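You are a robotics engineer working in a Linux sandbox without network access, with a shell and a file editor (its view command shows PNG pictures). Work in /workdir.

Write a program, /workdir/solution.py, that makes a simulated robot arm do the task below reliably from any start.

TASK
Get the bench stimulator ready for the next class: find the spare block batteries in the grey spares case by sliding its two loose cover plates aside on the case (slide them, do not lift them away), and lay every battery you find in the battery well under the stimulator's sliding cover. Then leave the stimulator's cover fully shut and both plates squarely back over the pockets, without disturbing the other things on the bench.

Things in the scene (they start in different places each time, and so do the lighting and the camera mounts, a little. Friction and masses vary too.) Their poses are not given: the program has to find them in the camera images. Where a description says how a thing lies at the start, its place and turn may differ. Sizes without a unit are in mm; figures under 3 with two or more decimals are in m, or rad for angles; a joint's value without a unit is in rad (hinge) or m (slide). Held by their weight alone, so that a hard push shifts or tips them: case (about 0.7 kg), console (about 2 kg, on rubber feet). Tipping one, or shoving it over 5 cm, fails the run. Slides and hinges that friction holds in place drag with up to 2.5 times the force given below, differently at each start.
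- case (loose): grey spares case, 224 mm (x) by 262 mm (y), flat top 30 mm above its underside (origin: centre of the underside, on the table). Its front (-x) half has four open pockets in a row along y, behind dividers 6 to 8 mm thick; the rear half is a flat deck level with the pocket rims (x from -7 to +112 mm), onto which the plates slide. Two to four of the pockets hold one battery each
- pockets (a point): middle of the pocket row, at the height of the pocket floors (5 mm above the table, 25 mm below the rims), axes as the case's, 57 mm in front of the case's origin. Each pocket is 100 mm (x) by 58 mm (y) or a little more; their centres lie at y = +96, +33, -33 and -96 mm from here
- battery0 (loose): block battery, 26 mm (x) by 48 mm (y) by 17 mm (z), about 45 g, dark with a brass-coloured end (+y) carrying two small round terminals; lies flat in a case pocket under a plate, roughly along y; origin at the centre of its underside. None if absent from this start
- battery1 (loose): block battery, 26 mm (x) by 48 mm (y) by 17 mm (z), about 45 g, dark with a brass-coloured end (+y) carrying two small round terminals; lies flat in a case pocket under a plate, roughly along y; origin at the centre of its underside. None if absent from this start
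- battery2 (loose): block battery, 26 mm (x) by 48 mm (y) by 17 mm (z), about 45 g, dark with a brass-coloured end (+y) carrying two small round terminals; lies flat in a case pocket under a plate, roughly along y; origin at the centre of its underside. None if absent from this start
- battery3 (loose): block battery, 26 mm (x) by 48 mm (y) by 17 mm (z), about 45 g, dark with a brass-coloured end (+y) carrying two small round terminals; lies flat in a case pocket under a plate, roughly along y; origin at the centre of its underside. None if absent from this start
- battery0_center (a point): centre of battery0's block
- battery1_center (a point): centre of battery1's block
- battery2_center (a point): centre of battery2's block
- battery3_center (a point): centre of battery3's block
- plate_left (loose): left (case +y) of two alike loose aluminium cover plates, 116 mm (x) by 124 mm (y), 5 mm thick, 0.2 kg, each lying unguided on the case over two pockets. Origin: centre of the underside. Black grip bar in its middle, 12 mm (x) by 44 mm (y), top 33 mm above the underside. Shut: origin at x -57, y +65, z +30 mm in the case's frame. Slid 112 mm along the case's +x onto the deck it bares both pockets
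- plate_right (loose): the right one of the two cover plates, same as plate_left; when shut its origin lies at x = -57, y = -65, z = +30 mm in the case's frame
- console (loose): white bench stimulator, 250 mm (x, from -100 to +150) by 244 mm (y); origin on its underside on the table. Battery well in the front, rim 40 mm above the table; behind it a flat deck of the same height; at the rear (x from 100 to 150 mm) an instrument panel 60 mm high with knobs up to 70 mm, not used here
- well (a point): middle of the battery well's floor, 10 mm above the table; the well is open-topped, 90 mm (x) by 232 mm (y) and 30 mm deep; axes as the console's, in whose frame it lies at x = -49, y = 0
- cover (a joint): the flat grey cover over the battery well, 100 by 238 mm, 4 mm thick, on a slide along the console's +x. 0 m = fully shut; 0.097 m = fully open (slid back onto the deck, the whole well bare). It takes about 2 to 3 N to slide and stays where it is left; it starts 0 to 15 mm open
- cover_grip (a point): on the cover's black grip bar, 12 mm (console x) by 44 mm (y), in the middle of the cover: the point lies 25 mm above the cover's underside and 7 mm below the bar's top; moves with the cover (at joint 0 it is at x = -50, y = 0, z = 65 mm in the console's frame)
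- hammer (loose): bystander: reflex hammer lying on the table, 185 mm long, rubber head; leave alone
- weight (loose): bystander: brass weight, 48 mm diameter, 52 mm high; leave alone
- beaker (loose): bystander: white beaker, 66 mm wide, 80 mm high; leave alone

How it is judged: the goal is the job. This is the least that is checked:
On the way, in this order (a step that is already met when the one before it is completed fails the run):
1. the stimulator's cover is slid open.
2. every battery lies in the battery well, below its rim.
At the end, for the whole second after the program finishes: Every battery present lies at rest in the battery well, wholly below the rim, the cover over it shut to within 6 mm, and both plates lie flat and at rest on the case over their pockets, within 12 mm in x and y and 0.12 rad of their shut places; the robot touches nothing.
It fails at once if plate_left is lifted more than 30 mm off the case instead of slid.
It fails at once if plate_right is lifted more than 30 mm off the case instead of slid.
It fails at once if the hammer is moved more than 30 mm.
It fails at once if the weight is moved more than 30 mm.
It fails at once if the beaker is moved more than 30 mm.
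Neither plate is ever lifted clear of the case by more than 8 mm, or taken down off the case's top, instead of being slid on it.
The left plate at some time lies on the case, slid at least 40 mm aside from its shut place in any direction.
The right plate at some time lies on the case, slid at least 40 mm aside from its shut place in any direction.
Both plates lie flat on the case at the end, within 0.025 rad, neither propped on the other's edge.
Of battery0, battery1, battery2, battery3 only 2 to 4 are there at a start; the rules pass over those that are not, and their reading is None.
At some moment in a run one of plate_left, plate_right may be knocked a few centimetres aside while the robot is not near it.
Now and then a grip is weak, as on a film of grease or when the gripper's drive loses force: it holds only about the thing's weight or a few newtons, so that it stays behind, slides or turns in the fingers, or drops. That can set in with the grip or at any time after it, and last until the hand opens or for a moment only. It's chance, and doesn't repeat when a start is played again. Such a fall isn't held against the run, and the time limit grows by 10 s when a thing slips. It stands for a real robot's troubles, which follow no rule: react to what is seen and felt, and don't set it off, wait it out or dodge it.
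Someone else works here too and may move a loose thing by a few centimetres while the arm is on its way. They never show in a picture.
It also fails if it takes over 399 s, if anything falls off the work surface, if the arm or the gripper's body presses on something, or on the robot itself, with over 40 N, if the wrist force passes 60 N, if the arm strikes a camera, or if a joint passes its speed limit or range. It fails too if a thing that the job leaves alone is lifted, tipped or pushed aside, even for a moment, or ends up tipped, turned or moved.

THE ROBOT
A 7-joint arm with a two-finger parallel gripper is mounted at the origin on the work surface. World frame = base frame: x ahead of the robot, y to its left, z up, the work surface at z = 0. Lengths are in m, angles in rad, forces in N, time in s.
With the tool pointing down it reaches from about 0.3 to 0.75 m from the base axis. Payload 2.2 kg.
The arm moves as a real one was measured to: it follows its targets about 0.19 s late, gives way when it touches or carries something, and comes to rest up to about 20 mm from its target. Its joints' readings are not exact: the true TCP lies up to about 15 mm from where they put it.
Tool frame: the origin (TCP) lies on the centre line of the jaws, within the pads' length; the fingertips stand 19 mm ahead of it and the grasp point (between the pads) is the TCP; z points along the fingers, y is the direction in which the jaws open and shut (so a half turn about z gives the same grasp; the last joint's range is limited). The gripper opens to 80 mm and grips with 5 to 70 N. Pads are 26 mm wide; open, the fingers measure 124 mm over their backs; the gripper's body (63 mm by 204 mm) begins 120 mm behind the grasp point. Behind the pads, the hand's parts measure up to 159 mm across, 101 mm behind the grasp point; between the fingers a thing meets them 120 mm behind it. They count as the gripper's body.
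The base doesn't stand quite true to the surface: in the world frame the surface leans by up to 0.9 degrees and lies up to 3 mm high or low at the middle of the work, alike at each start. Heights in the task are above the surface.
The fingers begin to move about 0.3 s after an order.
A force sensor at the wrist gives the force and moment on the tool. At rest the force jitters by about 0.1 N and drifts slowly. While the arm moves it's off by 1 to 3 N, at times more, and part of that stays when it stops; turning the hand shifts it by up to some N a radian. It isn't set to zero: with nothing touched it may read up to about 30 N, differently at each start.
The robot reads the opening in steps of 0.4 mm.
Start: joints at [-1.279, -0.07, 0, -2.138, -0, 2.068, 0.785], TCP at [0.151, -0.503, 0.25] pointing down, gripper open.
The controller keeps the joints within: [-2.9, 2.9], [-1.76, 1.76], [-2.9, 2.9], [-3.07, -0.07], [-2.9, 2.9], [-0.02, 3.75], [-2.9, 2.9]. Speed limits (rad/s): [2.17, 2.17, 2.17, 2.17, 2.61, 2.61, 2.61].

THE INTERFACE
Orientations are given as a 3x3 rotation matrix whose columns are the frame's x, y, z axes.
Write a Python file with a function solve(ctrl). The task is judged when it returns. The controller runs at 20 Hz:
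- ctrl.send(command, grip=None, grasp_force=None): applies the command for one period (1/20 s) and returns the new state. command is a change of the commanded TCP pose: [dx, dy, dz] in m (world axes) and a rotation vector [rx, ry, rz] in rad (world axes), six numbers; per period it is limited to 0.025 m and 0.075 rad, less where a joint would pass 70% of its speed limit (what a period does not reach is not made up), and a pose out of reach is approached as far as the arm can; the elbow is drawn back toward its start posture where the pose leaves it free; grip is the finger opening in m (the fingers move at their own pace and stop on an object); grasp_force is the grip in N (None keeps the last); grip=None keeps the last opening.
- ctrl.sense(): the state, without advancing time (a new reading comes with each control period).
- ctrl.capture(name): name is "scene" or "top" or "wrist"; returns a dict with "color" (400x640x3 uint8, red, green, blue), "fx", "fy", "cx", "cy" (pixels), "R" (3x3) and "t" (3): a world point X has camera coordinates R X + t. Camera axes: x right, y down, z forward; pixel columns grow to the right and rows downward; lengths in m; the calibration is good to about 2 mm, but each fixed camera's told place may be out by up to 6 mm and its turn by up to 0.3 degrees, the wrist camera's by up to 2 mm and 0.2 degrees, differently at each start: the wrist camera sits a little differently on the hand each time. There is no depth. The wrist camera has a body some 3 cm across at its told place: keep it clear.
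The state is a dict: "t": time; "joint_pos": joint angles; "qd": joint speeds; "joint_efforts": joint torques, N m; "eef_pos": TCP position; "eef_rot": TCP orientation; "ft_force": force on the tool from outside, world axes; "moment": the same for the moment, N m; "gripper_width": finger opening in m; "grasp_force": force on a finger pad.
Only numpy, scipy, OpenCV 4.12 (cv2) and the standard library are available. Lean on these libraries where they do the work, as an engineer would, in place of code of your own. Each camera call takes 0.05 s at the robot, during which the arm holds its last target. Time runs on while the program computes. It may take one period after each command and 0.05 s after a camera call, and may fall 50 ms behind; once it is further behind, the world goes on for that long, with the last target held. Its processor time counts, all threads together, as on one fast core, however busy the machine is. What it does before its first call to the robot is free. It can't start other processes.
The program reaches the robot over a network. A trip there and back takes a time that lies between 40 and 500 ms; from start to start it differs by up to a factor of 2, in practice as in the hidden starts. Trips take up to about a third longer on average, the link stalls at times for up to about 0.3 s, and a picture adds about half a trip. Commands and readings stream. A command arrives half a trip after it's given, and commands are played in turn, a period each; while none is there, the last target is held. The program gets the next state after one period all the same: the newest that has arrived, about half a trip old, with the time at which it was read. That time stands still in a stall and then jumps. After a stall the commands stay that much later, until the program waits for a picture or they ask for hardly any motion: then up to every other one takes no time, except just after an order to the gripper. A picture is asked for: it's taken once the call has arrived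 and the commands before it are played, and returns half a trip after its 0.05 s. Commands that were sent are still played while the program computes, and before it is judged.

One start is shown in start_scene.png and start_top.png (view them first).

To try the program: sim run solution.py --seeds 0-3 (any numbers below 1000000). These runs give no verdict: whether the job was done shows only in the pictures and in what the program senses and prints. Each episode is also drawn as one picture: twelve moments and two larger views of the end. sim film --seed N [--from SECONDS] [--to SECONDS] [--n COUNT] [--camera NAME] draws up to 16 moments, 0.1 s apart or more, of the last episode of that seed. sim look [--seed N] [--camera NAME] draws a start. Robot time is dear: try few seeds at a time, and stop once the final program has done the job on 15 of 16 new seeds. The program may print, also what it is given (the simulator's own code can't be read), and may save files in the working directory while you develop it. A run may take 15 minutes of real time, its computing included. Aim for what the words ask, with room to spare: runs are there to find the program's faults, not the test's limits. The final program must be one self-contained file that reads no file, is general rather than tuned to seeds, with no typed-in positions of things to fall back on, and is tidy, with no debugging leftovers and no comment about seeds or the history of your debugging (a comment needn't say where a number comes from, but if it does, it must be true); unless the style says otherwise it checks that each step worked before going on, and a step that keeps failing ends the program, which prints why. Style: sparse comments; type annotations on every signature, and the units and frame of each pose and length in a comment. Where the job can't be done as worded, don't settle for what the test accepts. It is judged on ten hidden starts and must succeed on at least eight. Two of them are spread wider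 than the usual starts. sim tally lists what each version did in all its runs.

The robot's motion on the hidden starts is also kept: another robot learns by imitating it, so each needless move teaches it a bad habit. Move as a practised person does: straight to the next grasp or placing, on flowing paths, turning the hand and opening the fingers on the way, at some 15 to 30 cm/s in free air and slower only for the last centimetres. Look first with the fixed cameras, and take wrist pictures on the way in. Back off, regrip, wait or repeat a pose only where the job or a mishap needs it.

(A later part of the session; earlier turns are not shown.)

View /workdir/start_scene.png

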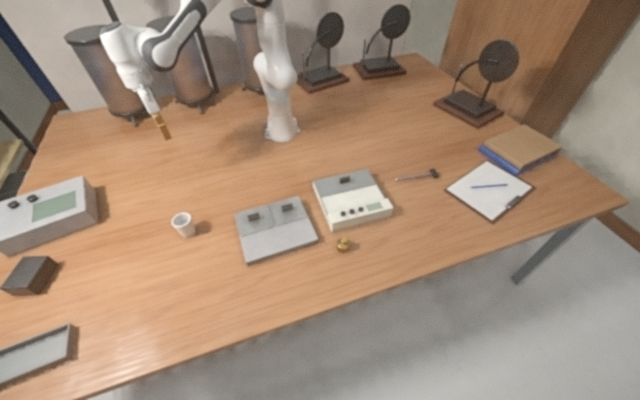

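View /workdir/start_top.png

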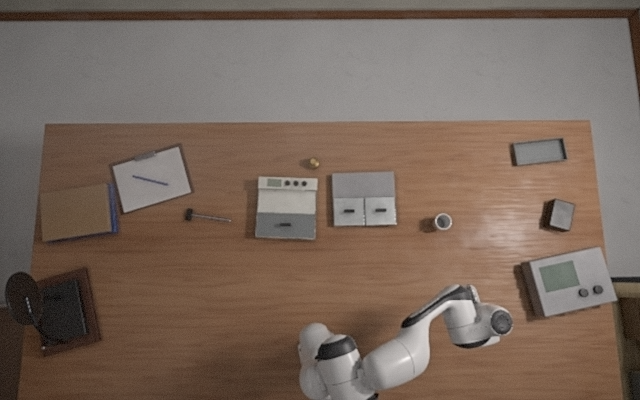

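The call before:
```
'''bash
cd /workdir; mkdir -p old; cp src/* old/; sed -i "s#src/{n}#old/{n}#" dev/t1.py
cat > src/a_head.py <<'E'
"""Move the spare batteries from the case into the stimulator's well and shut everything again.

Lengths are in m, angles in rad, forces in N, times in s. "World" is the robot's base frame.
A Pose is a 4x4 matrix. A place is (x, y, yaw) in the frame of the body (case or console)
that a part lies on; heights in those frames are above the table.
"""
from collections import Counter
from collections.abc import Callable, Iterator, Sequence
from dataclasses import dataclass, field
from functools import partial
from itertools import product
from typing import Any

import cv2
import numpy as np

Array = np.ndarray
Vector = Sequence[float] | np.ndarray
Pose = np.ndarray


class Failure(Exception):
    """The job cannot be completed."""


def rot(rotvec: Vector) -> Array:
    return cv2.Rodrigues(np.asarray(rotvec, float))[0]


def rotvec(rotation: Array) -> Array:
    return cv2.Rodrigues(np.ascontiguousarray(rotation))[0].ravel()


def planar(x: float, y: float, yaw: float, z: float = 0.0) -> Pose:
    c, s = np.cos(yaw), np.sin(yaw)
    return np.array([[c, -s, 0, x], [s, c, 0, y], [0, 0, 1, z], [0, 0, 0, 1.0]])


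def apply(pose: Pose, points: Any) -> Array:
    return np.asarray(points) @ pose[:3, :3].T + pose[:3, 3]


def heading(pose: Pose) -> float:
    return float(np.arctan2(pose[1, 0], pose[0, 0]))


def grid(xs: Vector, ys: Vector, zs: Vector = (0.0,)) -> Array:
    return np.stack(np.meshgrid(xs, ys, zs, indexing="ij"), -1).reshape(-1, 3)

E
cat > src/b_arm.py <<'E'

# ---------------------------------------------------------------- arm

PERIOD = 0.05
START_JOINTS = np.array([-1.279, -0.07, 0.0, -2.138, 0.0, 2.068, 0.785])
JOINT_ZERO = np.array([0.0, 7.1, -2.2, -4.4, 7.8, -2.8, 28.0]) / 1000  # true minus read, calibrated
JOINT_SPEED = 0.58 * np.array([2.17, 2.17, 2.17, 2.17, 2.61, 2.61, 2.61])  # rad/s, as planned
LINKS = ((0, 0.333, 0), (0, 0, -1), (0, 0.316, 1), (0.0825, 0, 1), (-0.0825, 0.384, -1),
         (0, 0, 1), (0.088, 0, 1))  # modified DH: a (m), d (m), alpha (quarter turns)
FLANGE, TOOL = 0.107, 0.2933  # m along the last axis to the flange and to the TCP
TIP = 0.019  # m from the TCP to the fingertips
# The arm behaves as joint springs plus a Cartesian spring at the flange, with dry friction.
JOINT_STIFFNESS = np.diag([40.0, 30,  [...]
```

```text
seed 2: ran (85.48 s, 1.35 s of it while the program computed)
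  peaks (forces smoothed over 0.04 s; joint_speed as a share of its limit): {'wrist_N': 8.01, 'joint_speed': 0.6}; upsets: ['console was moved 19 mm at 3.2 s', 'plate_right knocked at 53.3 s']
  printed:
      3.6 look0 console [ 540.1 -286.1   -1. ][   1.4    0.  -137.7]1.00 [-44.1   0.    0. ]0.93 |
    5.7 grasp err[-0.7 -0.5 -2.8] w10.6 F[  0.1  -3.3 -14.3] True
    7.4 release err[-4.9  0.9  0.1] w10.6 F[ -6.1  -2.  -10.2] 
      10.1 look1 case [643.  220.3   0.7][   0.4    0.2 -131.5]0.98 [-56.5  66.3   2.6]0.96 [-55.8 -65.   20.3]0.94 |
    12.3 grasp err[-0.3 -0.7 -2.5] w10.6 F[ -1.2  -3.7 -11.4] True
    14.1 release err[-0.2 -1.1  1.9] w10.6 F[ -1.1  -3.6 -12.6] 
      15.6 look2 case [643.8 221.6   1.1][   0.6    0.7 -120.2]0.94 [-57.2  65.6  -8.8]1.00 [ 53. -65.   0.]0.94? | [-68.9 -97.5  31.3]0.96@5-22
    17.9 grasp err[-0.  -0.1 -3.4] w10.6 F[ -0.6  -3.7 -13.8] True
    19.8 release err[ 0.1 -1.6  1.8] w10.6 F[ -1.6  -3.8 -12.4] 
      21.3 look3 case [646.3 219.9   1.7][   1.3    0.4 -130.4]0.78 [51.  64.1  8.6]0.98 [ 49.7 -68.1  -7.4]1.00 | [ -59.9   93.1 6245.5]0.91@5-22 [ -63.1   33.1 6225.1]1.00@5-22 [-69.8 -97.1  74.1]0.92@5-22
    23.5 grasp err[-0.5  0.   1.1] w24.1 F[ -1.   -3.5 -12.1] True
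      26.6 look4 console [ 540.5 -287.    -0.9][   1.5   -0.  -136.4]1.00 [42.3  0.   0. ]0.93? |
    28.2 release err[-4.5  0.9 -2.2] w24.1 F[ -0.5  -3.2 -13.9] 
      30.5 look5 case [646.  220.8   1.9][   1.4    1.3 -132.8]0.60 [51.  64.1  8.6]0.98? [ 50.4 -66.7  -1.1]0.98 | [ -63.1   33.1 6225.1]1.00?@5-22 [-69.4 -98.3  61.9]0.91@5-22
    32.9 grasp err[-2.  -1.1 -1.7] w24.1 F[ -0.9  -3.6 -12.3] True
      35.6 look6 console [ 540.6 -286.7   -0.9][   1.7   -0.  -139.7]1.00 [48.8  0.   0. ]0.90 | [ -52.7   85.7 6269.2]0.78@10-27
    37.2 release err[-4.   1.  -0.5] w24.1 F[ -1.7  -2.8 -10.3] 
      40.4 look7 case [648.  221.2   2.4][   0.9    1.5 -121.9]0.65 [50.  63.8 -2. ]0.99 [ 50.4 -66.7  -1.1]0.98? | [ -64.    32.6 6197.8]0.81@5-22
    42.5 grasp err[-0.8 -0.8 -0.5] w24.1 F[-1.2 -3.7 -9.9] True
      45.8 look8 console [ 540.9 -285.8   -1.1][   1.9    0.  -139.8]1.00 [48.8  0.   0. ]0.87 | [ -52.8   83.7 6277.4]0.78@10-27 [ -52.1   26.  6272.8]0.84@10-27
    47.5 release err[-3.   0.7  1.4] w23.7 F[-1.6 -3.2 -9.9] 
      48.8 look9 console [ 540.4 -287.    -0.8][   2.1   -0.2 -139.5]1.00 [48.8  0.   0. ]0.88 | [ -52.8   83.7 6277.4]0.78?@10-27 [-52.1  28.4   3.7]0.97@10-27 [ -51.   -27.5 6283.6]0.88@10-27
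      49.8 look10 console [ 540.7 -285.9   -0.7][   2.7   -0.1 -138.3]1.00 [47.4  0.   0. ]0.98 | [ -52.2   84.5 6266.2]0.91@10-27 [ -51.1   27.6 6280.2]0.75@10-27 [  -51.1    12.8 -3092.8]0.72@10-27
    51.8 grasp err[-0.7 -0.5 -3.5] w10.6 F[ -1.2  -3.  -13.6] True
    53.7 release err[ 4.9 -1.1 -0.2] w10.6 F[  3.9  -3.4 -16.4] 
      56.5 look11 case [641.4 222.1   3. ][   0.8    1.7 -125.8]0.78 [ 56.1  69.1 -68.2]0.89 [ 32.8 -54.4 -43.4]0.91 | [  94.7 -182.6 1690.8]0.38@0-48
      58.9 look12 console [ 539.9 -286.9   -0.6][   2.4   -0.1 -140. ]1.00 [-49.1   0.    0. ]0.95 | [ -52.2   84.5 6266.2]0.91?@10-27 [ -51.1   27.6 6280.2]0.75?@10-27 [  -51.1    12.8 -3092.8]0.72?@10-27
    61.0 grasp err[-0.8 -0.  -2.7] w10.6 F[ -0.7  -3.3 -13.9] True
    62.7 release err[-5.1  1.2  0.1] w10.6 F[ -6.1  -2.8 -10.7] 
      64.9 look13 case [641.4 221.7   2.9][   0.9    1.8 -125.5]0.77 [ 56.1  69.1 -68.2]0.89? [ 32.3 -58.  -43.3]0.88 |
      66.8 look14 console [ 540.3 -286.8   -0.7][   2.7   -0.2 -138.1]1.00 [47.5  0.   0. ]0.93 | [ -52.3   84.4 6270.5]0.91@10-27 [-51.6  27.7 -13. ]0.78@10-27 [-50.5 -27.6 -23.9]0.79@10-27
    68.8 grasp err[-0.9 -0.9 -4. ] w10.6 F[ -0.8  -3.5 -14.1] True
    70.6 release err[ 4.7 -1.  -0.3] w10.6 F[  4.7  -4.  -16.2] 
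      73.3 look15 case [641.1 222.3   3. ][   0.6    1.8 -124.4]0.69 [ 55.4  68.4 -44.3]1.00 [ 32.4 -54.4 -45.7]0.87 |
    75.3 grasp err[ 0.  -0.4 -4.3] w10.6 F[ -1.1  -3.5 -12.9] True
    77.0 release err[4.  1.4 1.1] w10.6 F[ -0.1  -2.8 -12.3] 
      78.8 look16 case [641.1 222.9   3.8][   0.7    2.  -126.6]0.70 [ 55.5  68.4 -45.8]0.88 [-57. -65.   0.]0.87? |
    80.8 grasp err[ 1.2  0.3 -4. ] w10.6 F[ -0.5  -3.3 -14.8] True
    82.6 release err[4.4 3.6 0.9] w10.6 F[  0.1  -3.  -12.4] 
      83.9 look17 case [642.3 220.8   3.2][   0.7    2.  -129.8]0.89 [-54.   69.6  11.8]0.97 [-54.  -62.9   2.7]0.96 |
    Done: the batteries are in the well, the cover and both plates are shut.
    LOG /workdir/data/run_9686_1799219953.pkl
seed 3: ran (66.78 s, 1.47 s of it while the program computed)
  peaks (forces smoothed over 0.04 s; joint_speed as a share of its limit): {'wrist_N': 10.03, 'joint_speed': 0.39}; upsets: ['console was moved 25 mm at 3.8 s', 'plate_right knocked at 33.4 s']
  printed:
      4.7 look0 console [561.7 279.4   4.2][   2.5   -3.1 -105.8]1.00 [-37.6   0.    0. ]0.97 |
    7.0 grasp err[ 0.2 -0.7 -4.3] w10.6 F[ 4.5 -0.  -0.4] True
    8.8 release err[-3.4  0.5 -0. ] w10.6 F[-1.9  0.1  1.7] 
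      11.7 look1 case [ 544.  -293.2   -1.3][-0.5 -2.1 20.3]0.91 [-59.2  64.1   1.3]1.00 [-55.8 -65.8  -2.6]0.83 |
    14.1 grasp err[-2.2  0.5 -2.3] w10.6 F[3.7 0.3 2.6] True
    15.9 release err[-0.7  0.6  1.7] w10.6 F[ 3.9 -0.   1.4] 
      17.7 look2 case [ 543.3 -293.7   -1.7][-0.5 -2.  28.7]0.89 [53.9 65.6 -0.9]0.90 [-55.3 -64.9  -9.9]1.00 | [-47.   30.3 142.2]0.88@5-22
    20.0 grasp err[-2.2  0.5 -3.4] w10.6 F[ 4.3 -0.2  0.8] True
    21.8 release err[-0.7  1.1  1.6] w10.6 F[3.7 0.1 1.6] 
      23.5 look3 case [ 541.7 -295.    -2. ][-1.3 -1.1 24.9]0.86 [54.7 66.4 -2.4]0.97 [ 53.8 -63.1   5.8]1.00 | [ -53.7   94.2 6094.3]0.96@5-22 [-46.2  31.  153.2]0.88@5-22 [ -55.5  -35.4 6068.6]0.72@5-22 [-52.5 -94.8  27.1]0.81@5-22
    25.9 grasp err[-2.9 -0.  -1.4] w24.1 F[ 4.3 -0.2  0.8] True
      29.7 look4 console [562.4 277.4   4.2][  2.5  -3.1 -99. ]0.93 [41.7  0.   0. ]0.97? |
    31.4 release err[-0.9 -1.2  0.5] w24.1 F[ 3.4 -1.   4.9] 
      34.7 look5 case [ 539.6 -285.6   -1.9][-1.4 -1.  -2.3]0.62 [ 54.4  71.4 -22.9]1.00 [ 53.8 -63.1   5.8]1.00? | [-52.5 -94.8  27.1]0.81?@5-22 [ -53.2  113.6 6072.5]0.46@5-53 [-48.   23.1 185.9]0.83@5-31
    37.7 release err[-1.4 -0.1 -0.9] w0.4 F[ 4.1 -0.1  3.2] 
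    37.7 grasp err[-1.4 -0.1 -0.9] w0.4 F[ 4.1 -0.1  3.2] False
      39.0 look6 case [ 535.  -284.8   -2.1][ -1.5  -1.1 -37.1]0.60 [55.9 72.6 11.3]0.97 [ 53.8 -63.1   5.8]1.00? | [-52.5 -94.8  27.1]0.81?@5-22 [ -51.8  114.7 3167.1]0.67@5-53 [-44.3  21.7 248.7]0.83@5-31
    42.0 release err[-1.6 -0.3 -0.5] w0.4 F[ 4.3 -0.4  2.4] 
    42.0 grasp err[-1.6 -0.3 -0.5] w0.4 F[ 4.3 -0.4  2.4] False
      43.3 look7 case [ 535.2 -286.7   -2.1][ -1.5  -1.  -31.7]0.58 [55.9 72.6 11.3]0.97? [ 53.8 -63.1   5.8]1.00? | [-52.5 -94.8  27.1]0.81?@5-22 [ -47.7   88.2 6601.6]0.58@5-31 [-44.6  24.1 240.3]0.88@5-31
    46.1 release err[-3.1  0.8 -0.1] w25.5 F[4.4 0.  0.3] 
    46.1 grasp err[-3.1  0.8 -0.1] w25.5 F[4.4 0.  0.3] False
      47.6 look8 case [ 538.6 -286.8   -2.2][-1.7 -1.  -6.9]0.63 [ 54.6  72.8 -16.8]1.00 [ 53.8 -63.1   5.8]1.00? | [-52.5 -94.8  27.1]0.81?@5-22 [-51.9  85.2 173. ]0.72@30-47 [  -51.4    70.9 -2944.1]0.75@30-47
    50.5 release err[-3.6 -0.5 -2. ] w0.4 F[ 4.6 -0.5  0.2] 
    50.5 grasp err[-3.6 -0.5 -2. ] w0.4 F[ 4.6 -0.5  0.2] False
      51.8 look9 case [ 538.8 -287.9   -2.6][-1.7 -1.1 -6.1]0.59 [ 54.5  74.  -18.6]1.00 [ 53.8 -63.1   5.8]1.00? | [-52.5 -94.8  27.1]0.81?@5-22 [  -54.3   111.4 -3003.4]0.62@5-53 [-44.4  25.  154.9]0.91@5-22
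    54.8 release err[-1.2  1.1 -0.1] w0.4 F[ 4.4 -0.   2.6] 
    54.8 grasp err[-1.2  1.1 -0.1] w0.4 F[ 4.4 -0.   2.6] False
      56.1 look10 case [ 538.8 -288.2   -2.8][-1.7 -1.1 -3.9]0.55 [ 54.5  74.  -18.6]1.00? [ 53.8 -63.1   5.8]1.00? | [-52.5 -94.8  27.1]0.81?@5-22 [  -54.1   114.  -3001.2]0.67@5-53 [-44.   24.3 150.2]0.69@5-22
    59.0 release err[-1.8 -0.6  0.1] w0.4 F[ 4.2 -0.2  2.8] 
    59.0 grasp err[-1.8 -0.6  0.1] w0.4 F[ 4.2 -0.2  2.8] False
      60.3 look11 case [ 538.2 -286.3   -2.5][ -1.7  -1.1 -16. ]0.62 [ 54.5  74.  -18.6]1.00? [ 53.8 -63.1   5.8]1.00? | [-52.5 -94.8  27.1]0.81?@5-22 [-57.4 111.5 159.9]0.58@5-53 [-47.5  24.5 227.4]0.83@5-31
    63.1 release err[-1.9  0.  -0.2] w0.4 F[ 4.3 -0.2  2.7] 
    63.1 grasp err[-1.9  0.  -0.2] w0.4 F[ 4.3 -0.2  2.7] False
      64.4 look12 case [ 538.2 -286.9   -2.1][ -1.7  -1.1 -15.5]0.51? [ 54.5  74.  -18.6]1.00? [ 53.8 -63.1   5.8]1.00? | [-52.5 -94.8  27.1]0.81?@5-22 [-57.4 111.5 159.9]0.58?@5-53 [-47.5  24.5 227.4]0.83?@5-31
      65.3 look13 case [ 538.6 -285.7   -2.1][ -1.7  -1.1 -10.2]0.59 [ 54.3  71.6 -15.2]1.00 [ 53.8 -63.1   5.8]1.00? | [-52.5 -94.8  27.1]0.81?@5-22 [-53.9  85.2  90.4]0.81@30-47 [  -51.9    70.4 -2952. ]0.69@30-47
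    Stopped: this keeps failing: stow battery 2
    LOG /workdir/data/run_9688_1799219908.pkl
seed 2 drawn, picture: /workdir/pics/film_27_2.png
seed 3 drawn, picture: /workdir/pics/film_27_3.png
2 run
```

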